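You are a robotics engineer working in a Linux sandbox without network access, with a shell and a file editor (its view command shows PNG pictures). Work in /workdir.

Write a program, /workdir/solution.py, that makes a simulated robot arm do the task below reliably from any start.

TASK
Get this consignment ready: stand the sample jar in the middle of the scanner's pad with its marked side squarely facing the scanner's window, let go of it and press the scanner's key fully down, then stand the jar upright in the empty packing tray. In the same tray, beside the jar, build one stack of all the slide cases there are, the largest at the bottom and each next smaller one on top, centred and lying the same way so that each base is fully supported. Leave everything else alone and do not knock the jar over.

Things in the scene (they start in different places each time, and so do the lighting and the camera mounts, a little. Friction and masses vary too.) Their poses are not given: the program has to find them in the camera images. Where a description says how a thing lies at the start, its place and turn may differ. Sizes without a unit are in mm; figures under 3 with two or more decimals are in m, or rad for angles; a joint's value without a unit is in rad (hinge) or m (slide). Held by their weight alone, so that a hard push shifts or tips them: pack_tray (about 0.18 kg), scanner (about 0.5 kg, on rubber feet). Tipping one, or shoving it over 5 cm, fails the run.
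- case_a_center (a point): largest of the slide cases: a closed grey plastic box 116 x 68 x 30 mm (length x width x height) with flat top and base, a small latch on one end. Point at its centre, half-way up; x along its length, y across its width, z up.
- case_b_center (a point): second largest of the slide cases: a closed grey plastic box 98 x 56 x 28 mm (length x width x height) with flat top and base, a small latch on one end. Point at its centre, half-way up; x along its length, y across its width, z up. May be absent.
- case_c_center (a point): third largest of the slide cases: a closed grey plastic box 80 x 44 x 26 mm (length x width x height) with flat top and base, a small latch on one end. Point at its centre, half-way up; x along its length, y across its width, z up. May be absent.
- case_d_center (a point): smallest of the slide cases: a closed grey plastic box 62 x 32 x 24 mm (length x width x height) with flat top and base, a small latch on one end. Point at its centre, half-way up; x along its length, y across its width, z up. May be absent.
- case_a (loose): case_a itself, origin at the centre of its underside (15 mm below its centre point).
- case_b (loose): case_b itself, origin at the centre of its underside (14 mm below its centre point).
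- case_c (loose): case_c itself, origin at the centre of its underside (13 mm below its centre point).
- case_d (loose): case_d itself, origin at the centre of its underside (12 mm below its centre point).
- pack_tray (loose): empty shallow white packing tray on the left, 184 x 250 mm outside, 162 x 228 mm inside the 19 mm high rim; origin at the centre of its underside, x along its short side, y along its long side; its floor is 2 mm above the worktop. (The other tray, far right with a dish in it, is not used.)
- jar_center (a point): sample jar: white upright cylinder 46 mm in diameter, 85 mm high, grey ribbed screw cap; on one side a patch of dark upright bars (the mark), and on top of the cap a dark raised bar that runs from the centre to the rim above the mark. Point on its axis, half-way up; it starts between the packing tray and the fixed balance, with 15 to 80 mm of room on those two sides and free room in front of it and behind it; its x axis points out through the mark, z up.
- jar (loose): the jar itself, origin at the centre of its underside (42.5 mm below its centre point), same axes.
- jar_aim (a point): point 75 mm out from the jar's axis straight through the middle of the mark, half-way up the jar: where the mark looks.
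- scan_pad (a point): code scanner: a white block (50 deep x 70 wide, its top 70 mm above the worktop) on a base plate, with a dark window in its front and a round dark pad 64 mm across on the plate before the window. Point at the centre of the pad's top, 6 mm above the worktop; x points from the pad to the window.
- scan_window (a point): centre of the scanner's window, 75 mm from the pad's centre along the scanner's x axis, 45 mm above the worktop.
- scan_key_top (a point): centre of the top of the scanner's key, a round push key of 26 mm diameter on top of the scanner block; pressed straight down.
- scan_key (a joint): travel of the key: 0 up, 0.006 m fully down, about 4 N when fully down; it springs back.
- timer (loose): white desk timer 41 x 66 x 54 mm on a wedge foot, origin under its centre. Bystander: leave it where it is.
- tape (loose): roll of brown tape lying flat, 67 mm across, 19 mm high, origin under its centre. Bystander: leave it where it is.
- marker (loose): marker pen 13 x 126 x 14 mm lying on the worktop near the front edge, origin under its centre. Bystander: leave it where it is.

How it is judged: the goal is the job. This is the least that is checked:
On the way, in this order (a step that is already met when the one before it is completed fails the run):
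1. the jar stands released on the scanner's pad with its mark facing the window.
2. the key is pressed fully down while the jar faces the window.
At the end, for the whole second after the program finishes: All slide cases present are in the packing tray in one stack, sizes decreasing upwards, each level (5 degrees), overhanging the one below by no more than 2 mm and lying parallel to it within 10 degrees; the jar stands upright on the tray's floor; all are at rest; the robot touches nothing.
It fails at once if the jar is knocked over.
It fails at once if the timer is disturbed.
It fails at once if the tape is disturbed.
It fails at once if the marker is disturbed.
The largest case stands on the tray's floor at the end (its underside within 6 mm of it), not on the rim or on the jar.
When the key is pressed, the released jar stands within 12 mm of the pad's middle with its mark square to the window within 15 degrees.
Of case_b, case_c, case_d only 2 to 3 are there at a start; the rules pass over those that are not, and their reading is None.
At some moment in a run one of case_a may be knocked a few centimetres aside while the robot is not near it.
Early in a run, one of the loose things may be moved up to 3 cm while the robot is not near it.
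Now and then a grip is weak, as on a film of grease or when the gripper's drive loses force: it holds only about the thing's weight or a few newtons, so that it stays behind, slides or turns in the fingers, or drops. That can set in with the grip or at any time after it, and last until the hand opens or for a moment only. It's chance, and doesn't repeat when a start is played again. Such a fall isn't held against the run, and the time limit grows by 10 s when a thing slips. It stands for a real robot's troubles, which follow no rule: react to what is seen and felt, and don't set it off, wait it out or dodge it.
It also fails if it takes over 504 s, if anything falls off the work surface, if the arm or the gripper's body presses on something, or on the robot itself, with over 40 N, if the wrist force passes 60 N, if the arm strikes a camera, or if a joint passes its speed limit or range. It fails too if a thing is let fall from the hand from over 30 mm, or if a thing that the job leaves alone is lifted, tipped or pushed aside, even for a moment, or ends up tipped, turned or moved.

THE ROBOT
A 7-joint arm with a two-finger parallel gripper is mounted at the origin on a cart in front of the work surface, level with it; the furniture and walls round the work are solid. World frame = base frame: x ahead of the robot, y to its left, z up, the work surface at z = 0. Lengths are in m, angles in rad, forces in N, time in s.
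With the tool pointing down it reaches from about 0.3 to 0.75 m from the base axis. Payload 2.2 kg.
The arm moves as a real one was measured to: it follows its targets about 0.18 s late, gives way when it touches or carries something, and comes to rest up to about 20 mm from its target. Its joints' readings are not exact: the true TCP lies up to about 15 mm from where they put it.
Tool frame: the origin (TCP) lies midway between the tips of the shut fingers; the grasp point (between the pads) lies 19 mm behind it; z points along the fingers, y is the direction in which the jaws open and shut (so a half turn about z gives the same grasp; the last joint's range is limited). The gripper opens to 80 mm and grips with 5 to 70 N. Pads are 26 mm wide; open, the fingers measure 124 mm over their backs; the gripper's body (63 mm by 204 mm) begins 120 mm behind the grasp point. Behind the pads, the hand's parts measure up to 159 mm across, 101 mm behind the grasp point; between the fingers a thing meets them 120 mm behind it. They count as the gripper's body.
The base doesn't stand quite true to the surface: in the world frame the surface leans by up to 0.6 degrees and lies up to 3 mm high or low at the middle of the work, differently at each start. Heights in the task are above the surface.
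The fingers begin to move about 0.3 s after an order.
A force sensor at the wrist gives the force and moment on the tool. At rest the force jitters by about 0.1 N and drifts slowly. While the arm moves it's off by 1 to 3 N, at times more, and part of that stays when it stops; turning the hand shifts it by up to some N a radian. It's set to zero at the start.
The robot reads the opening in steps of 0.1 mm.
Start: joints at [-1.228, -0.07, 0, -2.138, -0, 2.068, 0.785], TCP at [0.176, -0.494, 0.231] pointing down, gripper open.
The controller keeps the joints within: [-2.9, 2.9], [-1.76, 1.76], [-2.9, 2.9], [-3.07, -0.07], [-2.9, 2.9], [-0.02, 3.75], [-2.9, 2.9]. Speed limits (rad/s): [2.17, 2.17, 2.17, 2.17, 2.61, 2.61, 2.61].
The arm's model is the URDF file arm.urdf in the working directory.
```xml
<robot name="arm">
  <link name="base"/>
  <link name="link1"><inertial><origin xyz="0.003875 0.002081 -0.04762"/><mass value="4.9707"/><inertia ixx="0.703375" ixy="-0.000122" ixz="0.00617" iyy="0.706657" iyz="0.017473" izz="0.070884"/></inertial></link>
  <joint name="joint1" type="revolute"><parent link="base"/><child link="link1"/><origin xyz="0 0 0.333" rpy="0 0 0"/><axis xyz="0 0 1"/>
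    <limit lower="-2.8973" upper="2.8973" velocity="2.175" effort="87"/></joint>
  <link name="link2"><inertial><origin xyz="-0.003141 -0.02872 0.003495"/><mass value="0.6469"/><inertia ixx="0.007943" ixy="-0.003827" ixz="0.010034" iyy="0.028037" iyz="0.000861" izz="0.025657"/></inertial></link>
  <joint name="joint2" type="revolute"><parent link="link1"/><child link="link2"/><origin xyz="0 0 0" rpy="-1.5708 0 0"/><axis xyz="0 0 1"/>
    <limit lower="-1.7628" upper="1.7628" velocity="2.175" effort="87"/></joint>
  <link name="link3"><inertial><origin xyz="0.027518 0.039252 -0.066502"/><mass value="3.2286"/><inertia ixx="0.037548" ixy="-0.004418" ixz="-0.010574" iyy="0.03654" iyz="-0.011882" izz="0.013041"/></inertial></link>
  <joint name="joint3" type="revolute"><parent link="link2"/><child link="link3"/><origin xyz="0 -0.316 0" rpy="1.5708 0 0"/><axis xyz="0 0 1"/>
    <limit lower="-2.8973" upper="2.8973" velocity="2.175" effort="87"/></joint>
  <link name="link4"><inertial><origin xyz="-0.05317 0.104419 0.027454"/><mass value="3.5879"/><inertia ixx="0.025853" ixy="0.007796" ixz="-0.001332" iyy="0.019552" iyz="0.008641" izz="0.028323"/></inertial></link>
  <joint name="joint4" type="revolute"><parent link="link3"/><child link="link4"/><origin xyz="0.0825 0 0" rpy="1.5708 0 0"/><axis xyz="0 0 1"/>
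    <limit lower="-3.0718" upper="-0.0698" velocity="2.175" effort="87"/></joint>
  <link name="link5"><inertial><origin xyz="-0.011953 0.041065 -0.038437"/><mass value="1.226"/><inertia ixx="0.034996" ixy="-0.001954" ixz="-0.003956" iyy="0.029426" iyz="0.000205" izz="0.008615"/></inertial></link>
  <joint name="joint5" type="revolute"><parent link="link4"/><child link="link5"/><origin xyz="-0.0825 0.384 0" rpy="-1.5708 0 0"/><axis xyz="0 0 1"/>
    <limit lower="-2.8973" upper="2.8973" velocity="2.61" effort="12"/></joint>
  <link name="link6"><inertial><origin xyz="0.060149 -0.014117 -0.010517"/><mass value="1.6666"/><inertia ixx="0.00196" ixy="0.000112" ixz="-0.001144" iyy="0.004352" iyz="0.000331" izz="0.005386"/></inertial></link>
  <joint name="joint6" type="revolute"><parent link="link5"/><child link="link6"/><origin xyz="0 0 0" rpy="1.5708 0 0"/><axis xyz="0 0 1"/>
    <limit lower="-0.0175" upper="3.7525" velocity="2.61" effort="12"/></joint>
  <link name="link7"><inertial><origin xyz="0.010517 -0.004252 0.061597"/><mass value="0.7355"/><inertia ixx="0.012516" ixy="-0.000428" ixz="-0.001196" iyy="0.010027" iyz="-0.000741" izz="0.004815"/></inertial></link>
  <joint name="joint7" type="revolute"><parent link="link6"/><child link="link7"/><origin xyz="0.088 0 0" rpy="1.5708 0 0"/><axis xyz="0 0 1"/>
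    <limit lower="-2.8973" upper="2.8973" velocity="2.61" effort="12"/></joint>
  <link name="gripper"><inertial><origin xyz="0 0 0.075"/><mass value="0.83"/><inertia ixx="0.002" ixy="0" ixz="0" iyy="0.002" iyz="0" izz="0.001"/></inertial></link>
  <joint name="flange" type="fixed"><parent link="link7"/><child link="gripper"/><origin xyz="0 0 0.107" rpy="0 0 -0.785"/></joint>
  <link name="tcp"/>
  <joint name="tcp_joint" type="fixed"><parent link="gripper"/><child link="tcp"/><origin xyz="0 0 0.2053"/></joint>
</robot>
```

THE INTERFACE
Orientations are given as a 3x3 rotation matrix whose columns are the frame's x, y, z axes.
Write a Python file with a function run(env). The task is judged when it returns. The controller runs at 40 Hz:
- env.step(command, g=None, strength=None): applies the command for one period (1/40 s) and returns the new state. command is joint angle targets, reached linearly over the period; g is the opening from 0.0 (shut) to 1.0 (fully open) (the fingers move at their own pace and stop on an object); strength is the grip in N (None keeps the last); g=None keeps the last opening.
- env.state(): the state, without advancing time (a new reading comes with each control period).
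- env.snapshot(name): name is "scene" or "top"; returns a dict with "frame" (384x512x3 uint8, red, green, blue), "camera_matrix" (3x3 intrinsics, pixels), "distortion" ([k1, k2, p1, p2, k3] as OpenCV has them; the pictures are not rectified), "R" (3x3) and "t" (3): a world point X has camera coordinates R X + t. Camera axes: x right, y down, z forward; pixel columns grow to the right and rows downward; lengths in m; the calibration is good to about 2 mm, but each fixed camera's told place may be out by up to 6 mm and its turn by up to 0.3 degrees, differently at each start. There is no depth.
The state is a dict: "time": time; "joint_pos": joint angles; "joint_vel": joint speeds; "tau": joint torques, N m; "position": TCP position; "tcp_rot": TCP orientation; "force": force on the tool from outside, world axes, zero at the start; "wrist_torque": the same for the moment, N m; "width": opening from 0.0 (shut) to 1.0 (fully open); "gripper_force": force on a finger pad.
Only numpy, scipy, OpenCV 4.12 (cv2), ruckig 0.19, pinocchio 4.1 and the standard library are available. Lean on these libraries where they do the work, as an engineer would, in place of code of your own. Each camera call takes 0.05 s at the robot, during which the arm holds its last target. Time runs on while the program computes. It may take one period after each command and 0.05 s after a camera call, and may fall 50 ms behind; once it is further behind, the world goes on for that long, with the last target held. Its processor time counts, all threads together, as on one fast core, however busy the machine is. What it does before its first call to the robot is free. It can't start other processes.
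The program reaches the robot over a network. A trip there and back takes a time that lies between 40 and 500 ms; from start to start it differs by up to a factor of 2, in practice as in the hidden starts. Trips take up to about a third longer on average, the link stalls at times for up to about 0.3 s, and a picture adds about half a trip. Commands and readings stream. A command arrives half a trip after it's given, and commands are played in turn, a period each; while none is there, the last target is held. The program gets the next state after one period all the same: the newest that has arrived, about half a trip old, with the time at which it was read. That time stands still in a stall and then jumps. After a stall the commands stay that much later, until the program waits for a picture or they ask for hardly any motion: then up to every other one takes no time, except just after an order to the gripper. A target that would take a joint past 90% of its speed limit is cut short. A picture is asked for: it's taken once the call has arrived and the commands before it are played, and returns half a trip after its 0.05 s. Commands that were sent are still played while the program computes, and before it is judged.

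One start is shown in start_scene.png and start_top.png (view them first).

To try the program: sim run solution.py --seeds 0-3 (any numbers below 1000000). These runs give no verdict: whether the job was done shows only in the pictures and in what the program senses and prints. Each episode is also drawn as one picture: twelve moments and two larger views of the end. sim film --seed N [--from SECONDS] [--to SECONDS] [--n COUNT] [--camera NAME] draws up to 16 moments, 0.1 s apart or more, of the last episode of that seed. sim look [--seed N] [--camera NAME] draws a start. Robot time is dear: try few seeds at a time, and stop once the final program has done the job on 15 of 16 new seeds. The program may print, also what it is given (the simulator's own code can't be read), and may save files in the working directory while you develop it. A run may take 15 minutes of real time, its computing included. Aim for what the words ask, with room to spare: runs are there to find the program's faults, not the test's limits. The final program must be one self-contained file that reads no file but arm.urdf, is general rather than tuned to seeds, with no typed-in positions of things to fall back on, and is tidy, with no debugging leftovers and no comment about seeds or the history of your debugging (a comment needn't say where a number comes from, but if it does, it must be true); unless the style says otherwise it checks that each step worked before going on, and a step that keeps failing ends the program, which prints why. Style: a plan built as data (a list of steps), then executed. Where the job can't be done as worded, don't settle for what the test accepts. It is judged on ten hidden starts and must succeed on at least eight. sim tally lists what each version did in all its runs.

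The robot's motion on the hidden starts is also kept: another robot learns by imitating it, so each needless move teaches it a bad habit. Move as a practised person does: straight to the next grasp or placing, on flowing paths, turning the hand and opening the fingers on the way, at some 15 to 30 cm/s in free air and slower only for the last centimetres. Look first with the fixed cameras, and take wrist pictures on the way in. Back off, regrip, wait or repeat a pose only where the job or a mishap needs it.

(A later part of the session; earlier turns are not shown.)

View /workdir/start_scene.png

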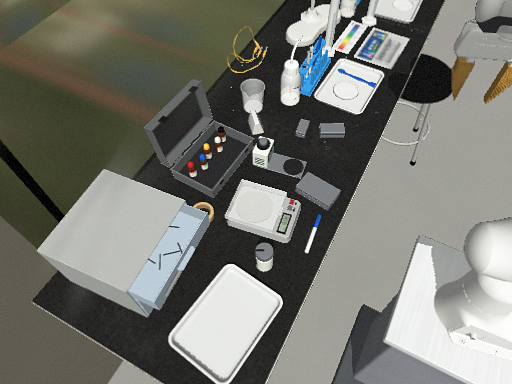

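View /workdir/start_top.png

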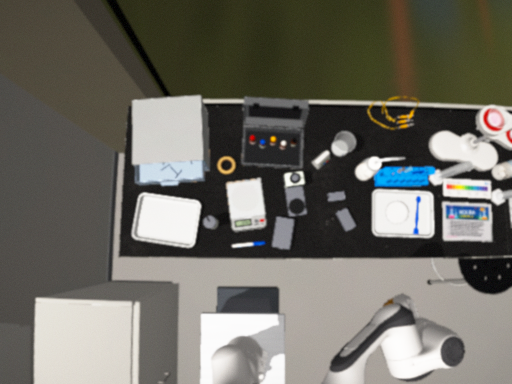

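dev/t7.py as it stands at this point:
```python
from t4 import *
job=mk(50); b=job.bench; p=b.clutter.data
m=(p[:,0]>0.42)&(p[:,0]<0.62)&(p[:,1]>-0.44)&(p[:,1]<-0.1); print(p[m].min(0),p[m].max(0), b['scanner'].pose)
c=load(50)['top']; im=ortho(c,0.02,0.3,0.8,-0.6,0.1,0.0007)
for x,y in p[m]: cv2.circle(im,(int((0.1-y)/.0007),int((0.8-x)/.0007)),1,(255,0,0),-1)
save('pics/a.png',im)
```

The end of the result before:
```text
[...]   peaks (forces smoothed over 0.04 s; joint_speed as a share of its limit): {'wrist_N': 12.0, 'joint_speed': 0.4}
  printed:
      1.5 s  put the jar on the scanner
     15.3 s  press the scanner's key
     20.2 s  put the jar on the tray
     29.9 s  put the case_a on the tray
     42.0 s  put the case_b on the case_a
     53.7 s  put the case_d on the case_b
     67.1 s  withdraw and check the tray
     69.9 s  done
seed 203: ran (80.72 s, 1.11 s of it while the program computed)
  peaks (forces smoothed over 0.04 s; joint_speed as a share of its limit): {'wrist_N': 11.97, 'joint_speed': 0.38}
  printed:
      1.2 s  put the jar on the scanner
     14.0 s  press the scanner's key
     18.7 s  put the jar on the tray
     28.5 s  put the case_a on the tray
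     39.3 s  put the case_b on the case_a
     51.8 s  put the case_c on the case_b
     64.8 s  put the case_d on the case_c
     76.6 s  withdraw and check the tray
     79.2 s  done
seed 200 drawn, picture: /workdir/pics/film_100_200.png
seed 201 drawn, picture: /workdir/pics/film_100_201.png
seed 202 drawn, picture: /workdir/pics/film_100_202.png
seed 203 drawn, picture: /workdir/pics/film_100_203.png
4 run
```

```bash
cd /workdir; cat > dev/mont.py <<'EOF'
import sys,re,cv2,numpy as np
rows=[]
for p in re.findall(r'picture: (\S+)',open(sys.argv[1]).read()):
    im=cv2.imread(p); R=lambda a,w:cv2.resize(a,(w,400),interpolation=cv2.INTER_CUBIC)
    r=np.hstack([R(im[10:170,90:250],400),R(im[780:1000,140:470],600),R(im[965:1125,760:920],400),R(im[880:970,150:250],400)])
    cv2.putText(r,p.split('_')[-1][:-4],(5,25),0,.8,(0,255,255),2); rows.append(r)
cv2.imwrite('pics/a.png',np.vstack(rows))
EOF
python3 dev/mont.py logs/f1.txt
```

View /workdir/pics/a.png

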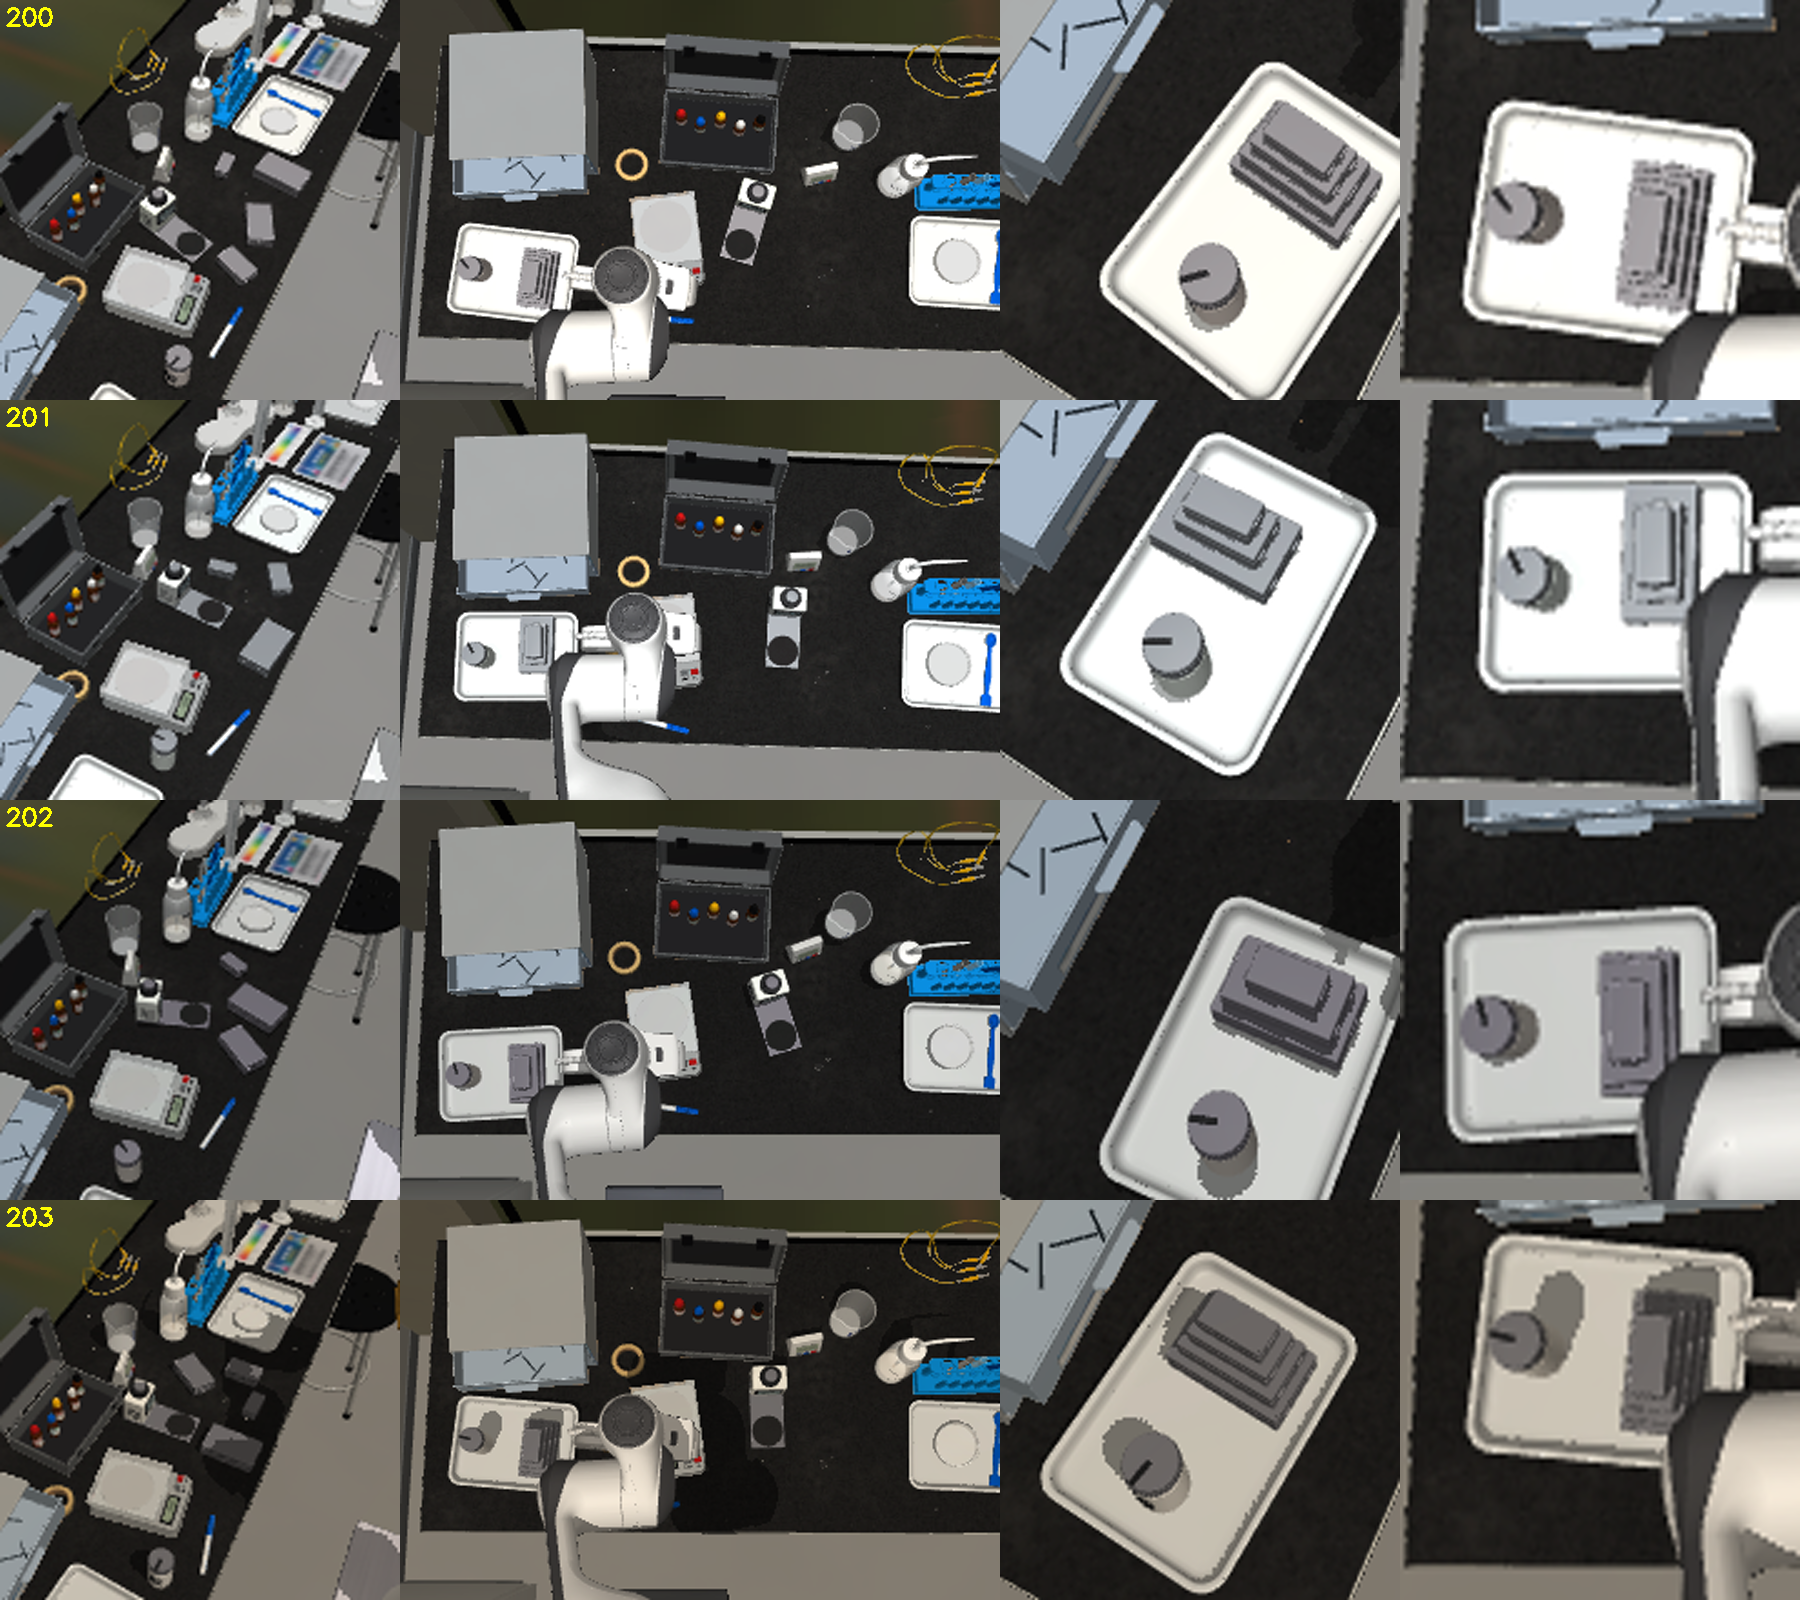

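```bash
cd /workdir; sim run solution.py --seeds 204-207 | tee logs/f2.txt | grep -v -e ' s  put' -e ' s  press' -e ' s  withdraw' -e drawn -e printed; grep -c ' s  ' logs/f2.txt; python3 dev/mont.py logs/f2.txt; sim film --seed 203 --from 13 --to 21.5 --n 12
```

View /workdir/pics/a.png

```text
seed 204: ran (78.7 s, 1.41 s of it while the program computed)
  peaks (forces smoothed over 0.04 s; joint_speed as a share of its limit): {'wrist_N': 12.16, 'joint_speed': 0.34}
     77.1 s  done
seed 205: ran (110.73 s, 2.62 s of it while the program computed)
  peaks (forces smoothed over 0.04 s; joint_speed as a share of its limit): {'wrist_N': 49.26, 'joint_speed': 0.63}
             a finger struck something beside the case_b
             the fingers did not close on the width of the case_c
             the fingers did not close on the width of the case_c
             the fingers did not close on the width of the case_c
             the fingers did not close on the width of the case_c
             the fingers did not close on the width of the case_c
    stopped: cannot put the case_c on the case_b: the fingers did not close on the width of the case_c
seed 206: ran (140.02 s, 3.93 s of it while the program computed)
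  peaks (forces smoothed over 0.04 s; joint_speed as a share of its limit): {'wrist_N': 11.43, 'joint_speed': 0.39}
             the grip on the case_a went weak
             the grip on the case_c went weak
             the case_c is not where it was
             the case_c is not where it was
             the case_c is not where it was
             the case_c is not where it was
    stopped: cannot put the case_c on the case_b: the grip on the case_c went weak
seed 207: ran (80.83 s, 1.09 s of it while the program computed)
  peaks (forces smoothed over 0.04 s; joint_speed as a share of its limit): {'wrist_N': 11.25, 'joint_speed': 0.68}
             the grip on the jar went weak
             the case_a had to be dragged clear to make room for the fingers
             the grip on the case_a went weak
     79.3 s  done
4 run
52
picture: /workdir/pics/part_8_203.png
```

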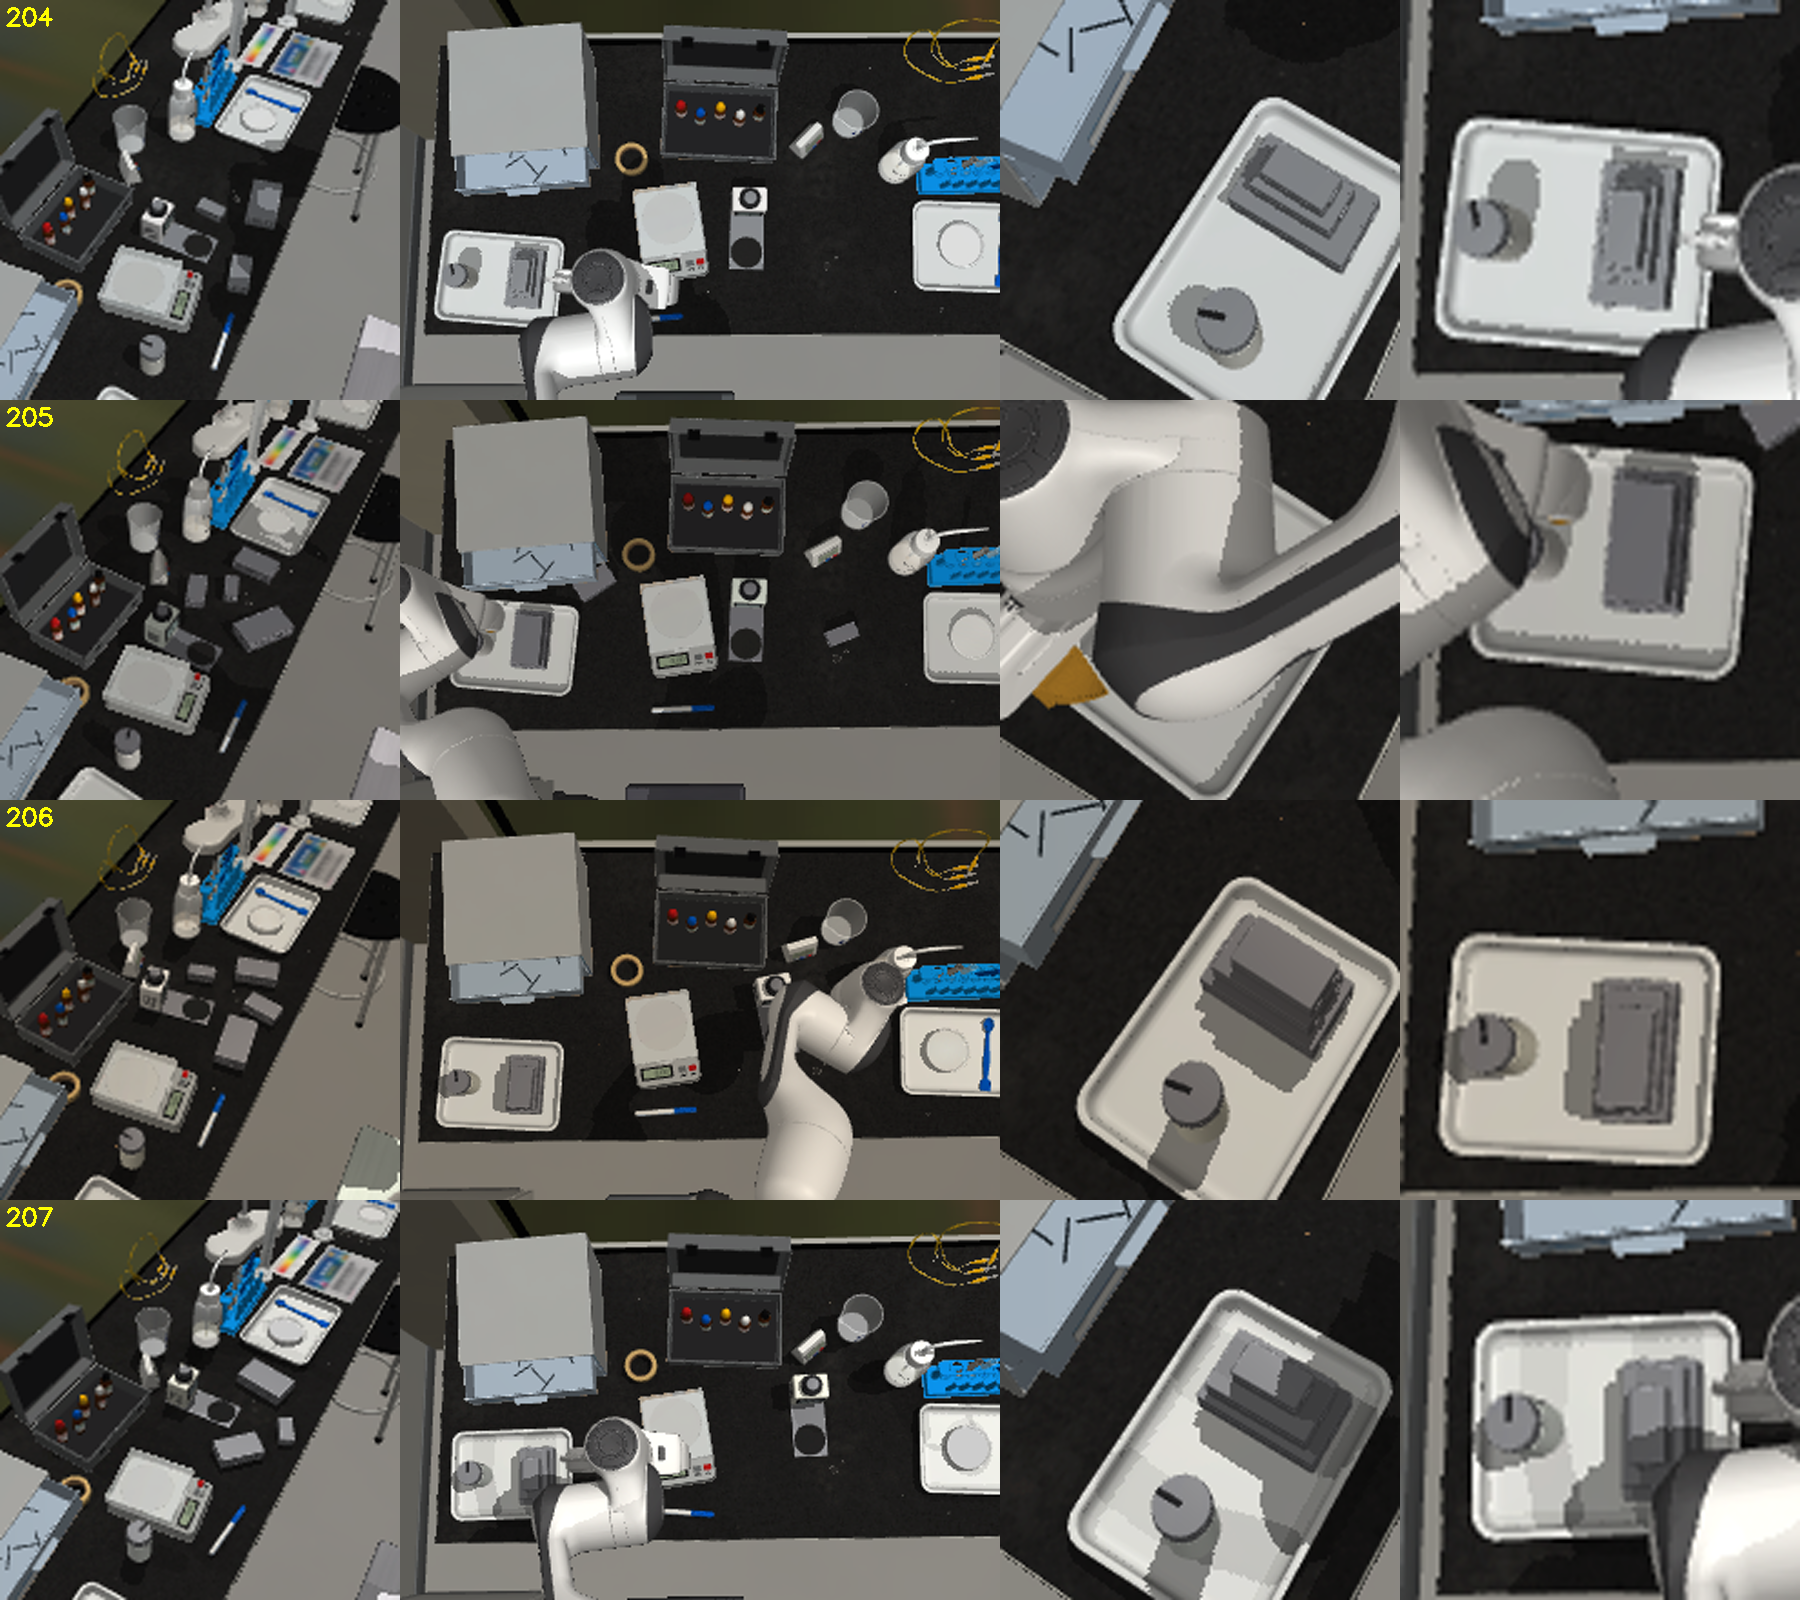

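```bash
cd /workdir; sed -n '/seed 205: /,$p' logs/f2.txt
```

```text
seed 205: ran (110.73 s, 2.62 s of it while the program computed)
  peaks (forces smoothed over 0.04 s; joint_speed as a share of its limit): {'wrist_N': 49.26, 'joint_speed': 0.63}
  printed:
      0.9 s  put the jar on the scanner
     12.5 s  press the scanner's key
     16.7 s  put the jar on the tray
     25.5 s  put the case_a on the tray
     35.3 s  put the case_b on the case_a
     47.2 s  put the case_c on the case_b
     62.2 s  put the case_a on the tray
     64.8 s  put the case_b on the case_a
             a finger struck something beside the case_b
     67.1 s  put the case_b on the case_a
     72.7 s  put the case_c on the case_b
             the fingers did not close on the width of the case_c
     78.0 s  put the case_c on the case_b
             the fingers did not close on the width of the case_c
     85.7 s  put the case_c on the case_b
             the fingers did not close on the width of the case_c
     93.5 s  put the case_c on the case_b
             the fingers did not close on the width of the case_c
    101.3 s  put the case_c on the case_b
             the fingers did not close on the width of the case_c
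    stopped: cannot put the case_c on the case_b: the fingers did not close on the width of the case_c
seed 206: ran (140.02 s, 3.93 s of it while the program computed)
  peaks (forces smoothed over 0.04 s; joint_speed as a share of its limit): {'wrist_N': 11.43, 'joint_speed': 0.39}
  printed:
      0.8 s  put the jar on the scanner
     12.7 s  press the scanner's key
     16.9 s  put the jar on the tray
     25.8 s  put the case_a on the tray
             the grip on the case_a went weak
     32.7 s  put the case_a on the tray
     37.6 s  put the case_b on the case_a
     49.7 s  put the case_c on the case_b
             the grip on the case_c went weak
     56.5 s  put the case_c on the case_b
     63.5 s  put the case_d on the case_c
     67.4 s  put the case_c on the case_b
     75.9 s  put the case_d on the case_c
             the case_c is not where it was
     89.9 s  put the case_c on the case_b
     93.1 s  put the case_d on the case_c
             the case_c is not where it was
    106.2 s  put the case_c on the case_b
    109.5 s  put the case_d on the case_c
             the case_c is not where it was
    122.4 s  put the case_c on the case_b
    125.5 s  put the case_d on the case_c
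             the case_c is not where it was
    stopped: cannot put the case_c on the case_b: the grip on the case_c went weak
seed 207: ran (80.83 s, 1.09 s of it while the program computed)
  peaks (forces smoothed over 0.04 s; joint_speed as a share of its limit): {'wrist_N': 11.25, 'joint_speed': 0.68}
  printed:
      1.0 s  put the jar on the scanner
             the grip on the jar went weak
     10.7 s  put the jar on the scanner
     20.0 s  press the scanner's key
     24.4 s  put the jar on the tray
     33.7 s  put the case_a on the tray
             the case_a had to be dragged clear to make room for the fingers
     43.5 s  put the case_a on the tray
             the grip on the case_a went weak
     48.3 s  put the case_a on the tray
     54.6 s  put the case_b on the case_a
     65.2 s  put the case_d on the case_b
     76.9 s  withdraw and check the tray
     79.3 s  done
seed 204 drawn, picture: /workdir/pics/film_104_204.png
seed 205 drawn, picture: /workdir/pics/film_104_205.png
seed 206 drawn, picture: /workdir/pics/film_104_206.png
seed 207 drawn, picture: /workdir/pics/film_104_207.png
4 run
```

```bash
cd /workdir; sim film --seed 205 --from 53 --to 68 --n 16; sim film --seed 206 --from 60 --to 90 --n 16
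```

```text
picture: /workdir/pics/part_9_205.png
picture: /workdir/pics/part_10_206.png
```

View /workdir/pics/part_9_205.png

View /workdir/pics/part_10_206.png

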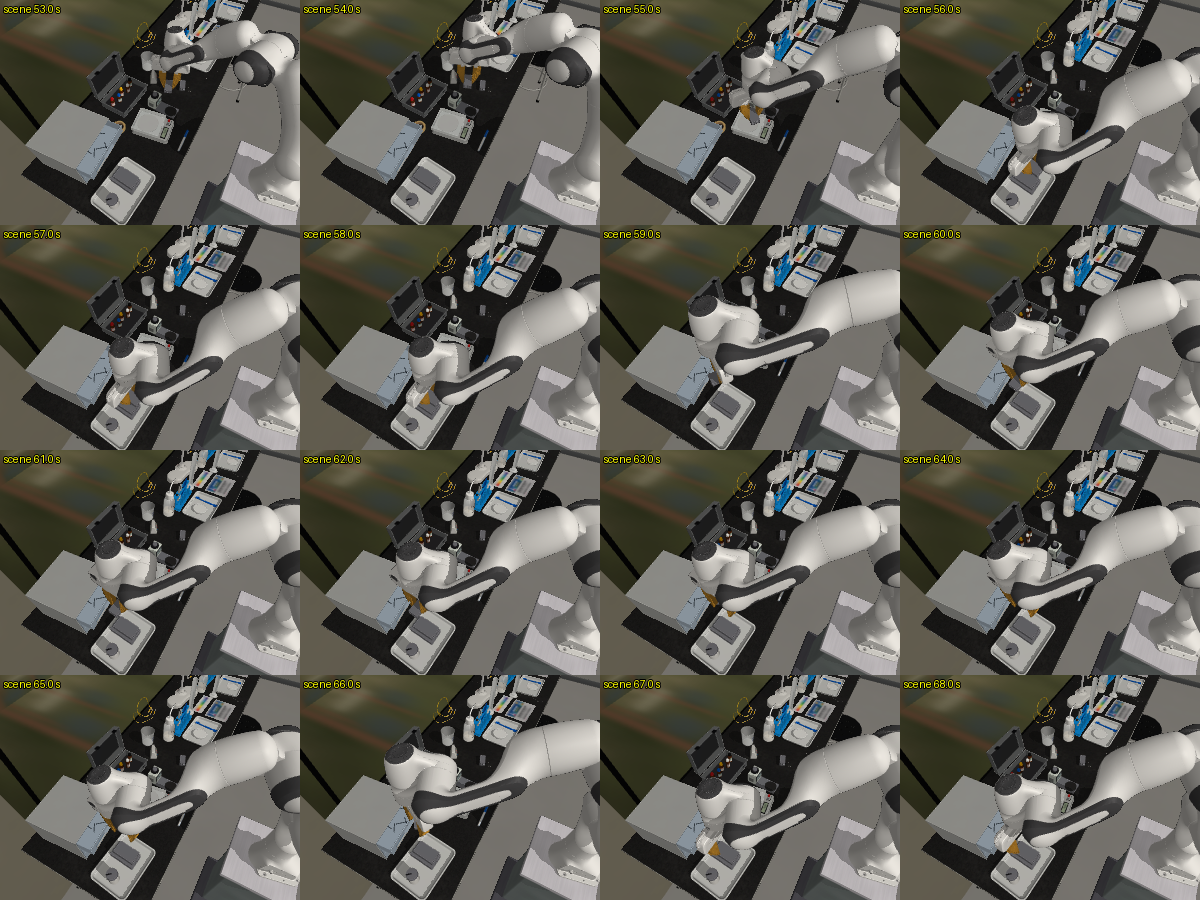

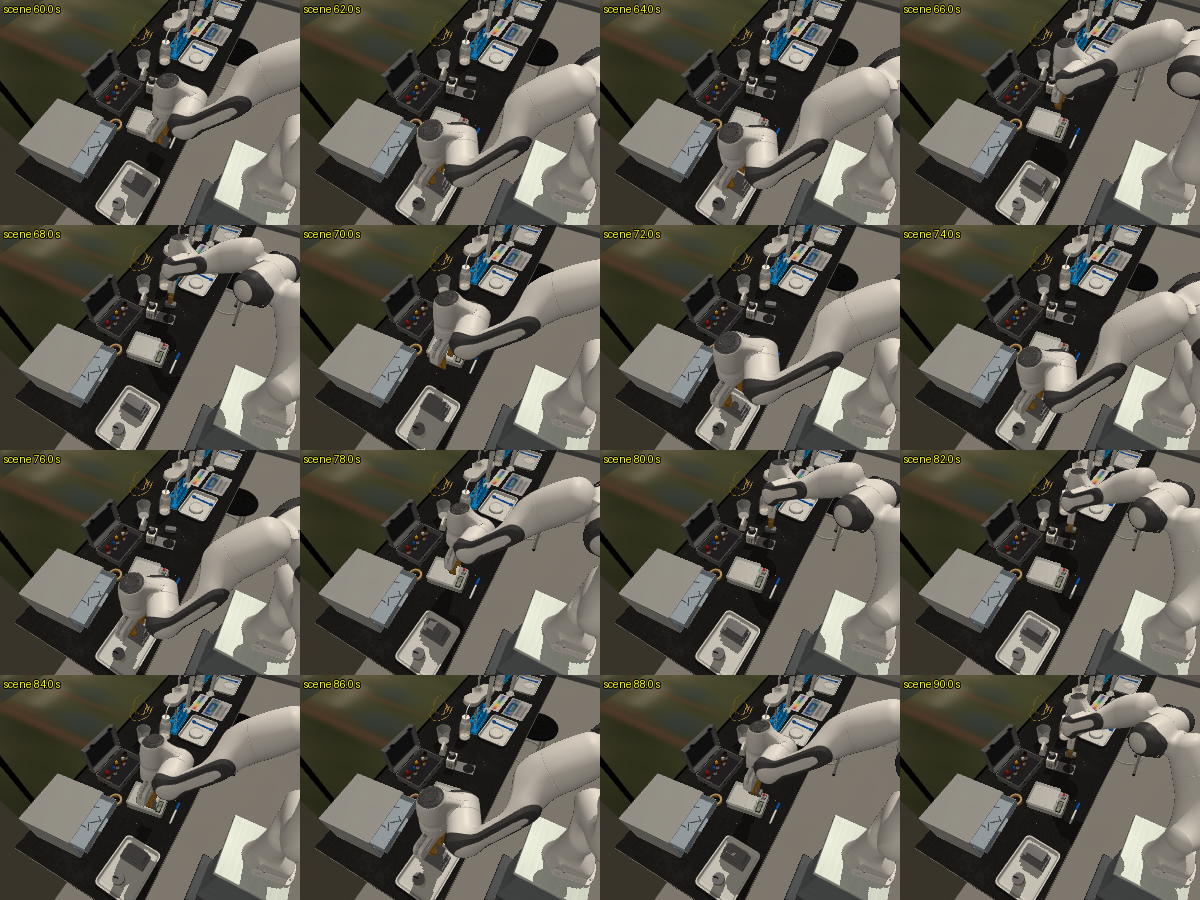

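```bash
cd /workdir; sim run dev/trial.py --seeds 205-206 > logs/r5.txt; grep -v -e '   mark' -e cand -e 'track jar' -e 'track tray' logs/r5.txt | awk '/put the case_b/{p=1} /^seed/{p=0;print} p' | cut -c1-130
```

```text
seed 205: ran (83.16 s, 1.18 s of it while the program computed)
     36.3 s  put the case_b on the case_a
      look ['scene'] t=40.7 corr [-0.2 -0.1 -0.8  0.2 -0.1] err [ 0.8  0.9  0.   0.8 -0.3] load 0.00
       track case_b share 0.73 q 0.94 0.94 doubt 0.6 moved [0.2 0.2 0. ]
       track case_d share 1.00 q 1.00 1.00 doubt 0.6 moved [-0.  -0.5 -0.4]
       track case_a share 1.00 q 0.88 0.88 doubt 0.7 moved [ 3.7 -0.2 -0.1]
      pick case_b shift 0.000 h 0.019000000000000003 open 0.068 room 11
      gripped case_b t=42.2 w 53.3 F 40.0 err [ 0.4  0.4  0.2  0.4 -0.5] fz -0.1
      look ['scene'] t=46.1 corr [-0.3 -0.1  0.1  0.1  0.1] err [-0.8 -1.3 -2.1 -0.6  3.8] load 1.59
       track case_a share 0.72 q 0.82 0.82 doubt 1.1 moved [ 3.6 -0.6 -0.2]
      set case_b t=48.1 err [-0.3 -1.1 -1.2 -0.5  1.7] ref -1.0 fz 1.9 room 35
     48.7 s  put the case_c on the case_b
      look ['scene'] t=52.6 corr [ 0.5  0.2  0.2  0.6 -0.1] err [-0.5  1.2 -0.4  0.6  1.5] load 0.00
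       track case_c share 0.91 q 0.98 0.98 doubt 0.6 moved [ 0.1 -0.4  0.1]
       track case_d share 0.87 q 1.00 1.00 doubt 0.6 moved [ 0.  -0.   0.2]
       track case_a share 0.71 q 0.44 0.86 doubt 0.9 moved [24.  17.2  0.9]
       track case_b share 1.00 q 0.74 0.74 doubt 0.8 moved [ 0.1 -1.7  0. ]
       near wall case_a [0.07532584 0.06875861]
      pick case_c shift 0.000 h 0.008 open 0.064 room 12
      gripped case_c t=54.4 w 41.6 F 40.3 err [-0.4  0.4  0.  -1.   1.2] fz -0.0
      look ['scene'] t=58.3 corr [ 0.1 -0.8  0.6  0.1 -0.4] err [-0.6 -1.2 -0.9  2.5  3.3] load 1.06
       track case_a share 0.47 q 0.81 0.81 doubt 3.6 moved [ 0.7  0.4 -0. ]
       track case_b share 0.37 q 0.77 0.77 doubt 1.0 moved [-6.2 -0.  -0.3]
      look ['top'] t=58.8 corr [-0.7  0.1 -0.7  0.   0.1] err [-0.5 -1.1 -1.   2.5  3.2] load 1.00
       track case_a share 0.39 q 0.98 0.98 doubt 3.6 moved [ 0.7  0.3 -0. ]
      set case_c t=60.0 err [ 0.5 -1.   5.6  0.3 -1.4] ref -1.0 fz 2.7 room 28
       near wall case_a [0.07532584 0.06875861]
     60.5 s  put the case_b on the case_a
      look ['scene'] t=61.9 corr [ 0.5  1.2 -0.  -0.7 -0.5] err [ 0.9 -0.2 -1.1  1.   1.5] load 0.00
       track case_a share 0.37 q 0.98 0.98 doubt 3.6 moved [0.7 0.3 0. ]
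       track case_b share 0.39 q 0.70 0.70 doubt 1.0 moved [-0.1 -0.  -0.4]
       track case_c share 0.32 q 0.93 0.93 doubt 1.0 moved [-2.2  0.8 -0.9]
       near wall case_a [0.07514149 0.06844333]
      pick case_b shift 0.000 h 0.008 open 0.076 room 12
      gripped case_b t=63.8 w 53.3 F 38.8 err [-0.2 -0.6  0.1 -0.3  0.5] fz 1.3
      set case_b t=65.3 err [-1.6 -0.8 -0.1 -0.1  5.3] ref -1.0 fz 8.0 room 9
       near wall case_a [0.07514149 0.06844333]
     65.8 s  put the case_d on the case_c
      look ['scene'] t=69.9 corr [-0.4 -0.6 -0.  -0.7  0.2] err [0.1 1.1 0.1 0.6 2.1] load 0.00
       track case_d share 0.85 q 1.00 1.00 doubt 0.6 moved [-0.3  0.2 -0.2]
       track case_a share 0.68 q 0.83 0.83 doubt 1.1 moved [0.1 0.5 0. ]
       track case_c share 1.00 q 0.90 0.90 doubt 0.7 moved [ 0.6  0.4 -0.4]
       near wall case_a [0.07530753 0.06863919]
      pick case_d shift 0.000 h 0.008 open 0.052 room 84
      gripped case_d t=71.6 w 29.2 F 38.5 err [-0.3  0.2  0.2 -0.4  0.9] fz 0.5
      look ['scene'] t=75.3 corr [ 0.1  0.  -0.   0.  -0.1] err [-0.3 -1.2 -1.  -0.5  2. ] load 0.05
       track case_a share 0.54 q 0.86 0.86 doubt 3.6 moved [0.8 0.3 0. ]
       track case_c share 0.39 q 0.88 0.88 doubt 1.0 moved [-1.2  0.3 -0.7]
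      look ['top'] t=75.9 corr [-0.  -0.5 -0.1 -0.   0. ] err [-0.2 -1.2 -1.  -0.5  2. ] load 0.10
       track case_a share 0.54 q 0.87 0.87 doubt 3.0 moved [0.8 0.3 0. ]
      set case_d t=77.6 err [-0.1 -1.2 -1.1 -0.   1.1] ref -1.0 fz 1.8 room 43
       near wall case_a [0.07530753 0.06863919]
     78.1 s  withdraw and check the tray
      look ['scene'] t=80.5 corr [ 1.1  0.3  0.1 -0.4 -0.6] err [-0.1  0.3 -0.   0.4  0.2] load 0.00
       track case_a share 0.68 q 0.83 0.83 doubt 1.0 moved [0.4 0.4 0. ]
       track case_d share 1.00 q 0.74 0.74 doubt 0.8 moved [ 4.3  0.2 -0.1]
      final case_b [-1.5 -0.9] 0.0
      final case_c [ 0.6 -0.9] -0.0
      final case_d [ 0.  -1.2] 0.0
       near wall case_a [0.07529308 0.06855426]
     80.5 s  done
    GRIPS 7
    LOG run_50907_2802.pkl
seed 206: ran (141.44 s, 4.21 s of it while the program computed)
     35.2 s  put the case_b on the case_a
      look ['scene'] t=39.4 corr [ 0.2  0.5  0.2 -0.6  0.1] err [ 0.8  0.9  0.2  0.9 -0. ] load 0.00
       track case_b share 0.78 q 0.94 0.94 doubt 0.6 moved [0.1 0.8 0.1]
       track case_c share 1.00 q 0.95 0.95 doubt 0.5 moved [1.  0.2 1.6]
       track case_a share 1.00 q 0.97 0.97 doubt 0.7 moved [ 0.9  0.6 -0.1]
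      pick case_b shift 0.000 h 0.008 open 0.076 room 14
      gripped case_b t=41.0 w 53.2 F 37.1 err [ 0.6  0.5  0.5  0.5 -0.7] fz -0.1
      look ['scene'] t=44.8 corr [-0.2 -0.1 -0.3  0.1 -0. ] err [-1.  -1.4 -1.6 -0.9  4.3] load 1.39
       track case_a share 0.70 q 0.81 0.81 doubt 0.9 moved [ 1. -0. -0.]
      set case_b t=46.8 err [-0.5 -1.3 -1.9 -0.7  2.7] ref -1.0 fz 3.8 room 29
     47.3 s  put the case_c on the case_b
      look ['scene'] t=51.0 corr [-0.3 -0.2 -0.2 -1.2 -0.3] err [0.8 0.7 0.9 0.8 0.5] load 0.00
       track case_c share 0.63 q 0.92 0.92 doubt 0.6 moved [ 0.   0.2 -0.8]
       track case_a share 0.70 q 0.72 0.72 doubt 1.0 moved [1.1 0.3 0.1]
       track case_b share 1.00 q 0.79 0.79 doubt 0.7 moved [ 0.9  0.6 -0.3]
      pick case_c shift 0.000 h 0.008 open 0.064 room 82
      gripped case_c t=52.8 w 40.8 F 40.2 err [ 0.7 -0.   0.8  1.8 -0.7] fz -0.2
      look ['scene'] t=56.4 corr [-0.3 -0.   0.1  0.3  0.1] err [-0.6 -1.4 -1.6 -0.7  3.4] load 1.57
       track case_a share 0.43 q 0.79 0.79 doubt 1.2 moved [1.3 0.5 0.2]
       track case_b share 0.38 q 0.45 0.45 doubt 1.4 moved [-0.2  0.9  0.5]
      set case_c t=58.2 err [-0.2 -1.2 -0.8 -0.9  1.2] ref -1.0 fz 3.9 room 45
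     58.7 s  put the case_d on the case_c
      look ['scene'] t=62.6 corr [ 0.3  0.2 -0.2 -0.   0. ] err [ 0.4  0.9  0.   0.8 -0.3] load 0.00
       track case_d share 0.62 q 0.97 0.97 doubt 0.8 moved [ 0.  -0.8 -0.8]
       track case_a share 0.70 q 0.74 0.74 doubt 0.9 moved [ 6.5 -0.2  0.2]
       track case_c share 1.00 q 0.68 0.68 doubt 0.7 moved [6.2 0.8 0.3]
     62.6 s  put the case_c on the case_b
      look ['scene'] t=66.2 corr [-0.1 -0.2 -0.1 -0.4  0. ] err [-0.  -1.1  0.2 -0.8  0.6] load 0.00
       track case_a share 0.57 q 0.69 0.69 doubt 3.1 moved [2.9 0.8 0.5]
       track case_b share 0.50 q 0.45 0.45 doubt 1.1 moved [-5.1  2.3  2.1]
       track case_c share 0.54 q 0.73 0.73 doubt 0.8 moved [0.6 0.5 1.7]
      look ['top'] t=66.9 corr [ 0.8  0.3  0.2 -0.1  0. ] err [-0.1 -0.9  0.2 -0.5  0.7] load 0.00
       track case_a share 0.57 q 0.73 0.73 doubt 1.1 moved [7.2 0.5 0.5]
       track case_b share 0.48 q 0.47 0.47 doubt 1.1 moved [-4.6  1.9  2.4]
      pick case_c shift 0.000 h 0.008 open 0.064 room 45
      gripped case_c t=68.9 w 40.6 F 40.0 err [ 0.1 -1.   0.4 -1.2  0.4] fz 0.6
      set case_c t=70.5 err [-0.8 -1.6 -0.1 -0.1  3. ] ref -1.0 fz 6.0 room 45
     71.0 s  put the case_d on the case_c
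      look ['scene'] t=75.0 corr [-0.7 -0.2 -0.4 -0.1  0. ] err [ 0.4  0.9 -0.   0.8 -0.1] load 0.00
       track case_d share 0.64 q 0.94 0.94 doubt 0.8 moved [-0.1  0.1  0.4]
       track case_a share 0.70 q 0.74 0.74 doubt 0.9 moved [ 6.6 -0.2  0.2]
       track case_c share 1.00 q 0.60 0.60 doubt 0.7 moved [-0.3  0.5 -0. ]
      pick case_d shift 0.000 h 0.008 open 0.052 room 35
      gripped case_d t=76.6 w 28.8 F 40.2 err [ 0.3  0.1  0.2  0.1 -0.4] fz 0.1
      look ['scene'] t=80.4 corr [-0.1  0.1  0.1  0.   0. ] err [-0.3 -1.2 -0.5 -0.8  1.8] load 0.44
       track case_a share 0.49 q 0.70 0.70 doubt 3.2 moved [3.9 0.3 0.9]
       track case_c share 0.44 q 0.22 0.22 doubt 20.0 moved [1.  0.  3.2]
      look ['top'] t=81.0 corr [ 0.8 -0.4 -0.  -0.1  0.1] err [-0.3 -1.1 -0.5 -0.8  1.8] load 0.52
       track case_a share 0.49 q 0.74 0.74 doubt 1.2 moved [7.2 0.2 0.7]
       track case_c share 0.44 q 0.21 0.21 doubt 20.0 moved [1.  0.  3.2]
             the case_c is not where it was
     84.9 s  put the case_c on the case_b
      look ['top', 'scene'] t=88.3 corr [0.2 0.4 0.  0.6 0.2] err [-0.4 -0.3  0.4 -0.2 -0.9] load 0.00
       track case_d share 1.00 q 0.84 0.84 doubt 0.6 moved [-0.2  2.   0.5]
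       track case_a share 0.70 q 0.79 0.79 doubt 0.7 moved [ 6.  -0.4  0.4]
       track case_b share 0.72 q 0.40 0.40 doubt 0.9 moved [-3.5  2.6  0.3]
       track case_c share 1.00 q 0.41 0.41 doubt 0.6 moved [0.2 1.1 0.3]
     88.3 s  put the case_d on the case_c
      look ['scene'] t=91.2 corr [-0.8 -0.  -0.2 -0.1  0.1] err [ 0.3  0.9  0.   0.7 -0.2] load 0.00
       track case_d share 0.67 q 0.94 0.94 doubt 0.7 moved [ 0.3 -0.8 -0.6]
       track case_a share 0.70 q 0.75 0.75 doubt 0.9 moved [ 6.7 -0.2  0.3]
       track case_c share 1.00 q 0.59 0.59 doubt 0.7 moved [-0.3  0.5 -0. ]
      pick case_d shift 0.000 h 0.008 open 0.052 room 34
      gripped case_d t=92.8 w 28.8 F 40.0 err [ 0.5  0.3  0.1  2.8 -0.4] fz 0.2
             the grip on the case_d went weak
     93.9 s  put the case_d on the case_c
      pick case_d shift 0.000 h 0.008 open 0.052 room 34
      gripped case_d t=94.9 w 28.8 F 40.2 err [ 0.6  0.3  0.8  2.8 -0.4] fz 0.1
      look ['scene'] t=98.8 corr [ 0.2 -0.2  0.2 -0.1  0. ] err [-0.4 -1.2 -0.4 -0.7  1.9] load 0.52
       track case_a share 0.49 q 0.69 0.69 doubt 3.2 moved [3.8 0.2 0.8]
       track case_c share 0.44 q 0.21 0.21 doubt 20.0 moved [1.1 0.  2.9]
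      look ['top'] t=99.4 corr [ 0.3 -0.  -0.3 -0.1  0. ] err [-0.4 -0.9 -0.5 -0.1  2. ] load 0.50
       track case_a share 0.49 q 0.75 0.75 doubt 1.1 moved [7.3 0.2 0.6]
       track case_c share 0.44 q 0.21 0.21 doubt 20.0 moved [1.1 0.  2.8]
             the case_c is not where it was
    103.3 s  put the case_c on the case_b
      look ['top', 'scene'] t=106.5 corr [0.2 0.3 0.  0.3 0.1] err [-0.4 -0.3  0.4 -0.2 -0.9] load 0.00
       track case_d share 1.00 q 0.84 0.84 doubt 0.6 moved [-0.2  1.7 -0.9]
       track case_a share 0.70 q 0.79 0.79 doubt 0.7 moved [ 6.  -0.3  0.4]
       track case_b share 0.72 q 0.40 0.40 doubt 0.8 moved [-3.6  2.6  0.1]
       track case_c share 1.00 q 0.38 0.38 doubt 0.7 moved [-0.4  1.3  0.2]
    106.5 s  put the case_d on the case_c
      look ['scene'] t=109.5 corr [-0.6 -0.  -0.1  0.1  0. ] err [ 0.4  1.   0.1  0.8 -0.3] load 0.00
       track case_d share 0.64 q 0.94 0.94 doubt 0.8 moved [ 0.5 -0.6 -0.3]
       track case_a share 0.70 q 0.74 0.74 doubt 0.8 moved [ 6.6 -0.3  0.3]
       track case_c share 1.00 q 0.59 0.59 doubt 0.7 moved [-0.3  0.5 -0. ]
      pick case_d shift 0.000 h 0.008 open 0.052 room 33
      gripped case_d t=111.2 w 28.6 F 40.0 err [ 0.5  0.5  0.1  3.6 -0.4] fz 0.1
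      look ['scene'] t=114.9 corr [-0.2  0.1 -0.1 -0.1  0. ] err [-0.3 -1.1 -0.6 -0.8  1.8] load 0.52
       track case_a share 0.49 q 0.70 0.70 doubt 3.2 moved [4.1 0.1 1. ]
       track case_c share 0.44 q 0.28 0.28 doubt 1.3 moved [0.9 3.6 3. ]
      look ['top'] t=115.5 corr [ 0.5 -0.2 -0.  -0.   0. ] err [-0.3 -1.  -0.5 -0.8  1.8] load 0.55
       track case_a share 0.49 q 0.74 0.74 doubt 1.2 moved [7.3 0.  0.7]
       track case_c share 0.44 q 0.27 0.27 doubt 1.3 moved [0.9 3.6 3. ]
             the case_c is not where it was
    119.4 s  put the case_c on the case_b
      look ['top', 'scene'] t=122.6 corr [ 0.2  0.2  0.   0.1 -0. ] err [-0.4 -0.3  0.4 -0.3 -0.9] load 0.00
       track case_d share 1.00 q 0.84 0.84 doubt 0.6 moved [-1.6  3.7  1.1]
       track case_a share 0.70 q 0.79 0.79 doubt 0.7 moved [ 6.  -0.3  0.4]
       track case_b share 0.72 q 0.40 0.40 doubt 0.8 moved [-3.6  2.7  0. ]
       track case_c share 1.00 q 0.39 0.39 doubt 0.6 moved [-0.5  1.5  0.1]
    122.6 s  put the case_d on the case_c
      look ['scene'] t=125.5 corr [-0.4 -0.1  0.1 -0.2  0. ] err [ 0.4  0.9  0.   0.7 -0.4] load 0.00
       track case_d share 0.62 q 0.94 0.94 doubt 0.7 moved [ 0.4 -0.2 -0.2]
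       track case_a share 0.70 q 0.75 0.75 doubt 0.9 moved [ 6.8 -0.2  0.3]
       track case_c share 1.00 q 0.59 0.59 doubt 0.7 moved [-0.1  0.6 -0.1]
      pick case_d shift 0.000 h 0.008 open 0.052 room 30
      gripped case_d t=127.2 w 28.8 F 40.0 err [ 0.5  0.3  0.   3.6 -0.4] fz 0.1
      look ['scene'] t=130.9 corr [-0.1  0.1 -0.1 -0.1  0. ] err [-0.3 -1.2 -0.5 -0.8  1.8] load 0.63
       track case_a share 0.49 q 0.68 0.68 doubt 3.2 moved [4.  0.3 1. ]
       track case_c share 0.44 q 0.21 0.21 doubt 20.0 moved [1.1 0.  3.4]
      look ['top'] t=131.5 corr [ 0.3 -0.2 -0.  -0.   0. ] err [-0.3 -1.1 -0.5 -0.8  1.9] load 0.66
       track case_a share 0.49 q 0.74 0.74 doubt 1.2 moved [7.2 0.1 0.7]
       track case_c share 0.44 q 0.21 0.21 doubt 20.0 moved [1.1 0.  3.4]
             the case_c is not where it was
    135.4 s  put the case_c on the case_b
      look ['top', 'scene'] t=138.5 corr [ 0.3  0.2 -0.1 -0.  -0.1] err [-0.4 -0.3  0.4 -0.2 -0.9] load 0.00
       track case_d share 1.00 q 0.84 0.84 doubt 0.6 moved [-0.1  2.4 -0.4]
       track case_a share 0.70 q 0.79 0.79 doubt 0.7 moved [ 6.  -0.3  0.4]
       track case_b share 0.72 q 0.41 0.41 doubt 0.9 moved [-3.6  2.6  0.2]
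       track case_c share 1.00 q 0.38 0.38 doubt 0.6 moved [-0.1  1.2  0.2]
    stopped: cannot put the case_d on the case_c: the case_c is not where it was
    WEAK 0.18 s after grip at t=93.0, lasted 0.46, opened, pos [ 0.608 -0.357  0.016]
    GRIPS 11
    LOG run_48070_4721.pkl
seed 205 drawn, picture: /workdir/pics/film_106_205.png
seed 206 drawn, picture: /workdir/pics/film_106_206.png
```

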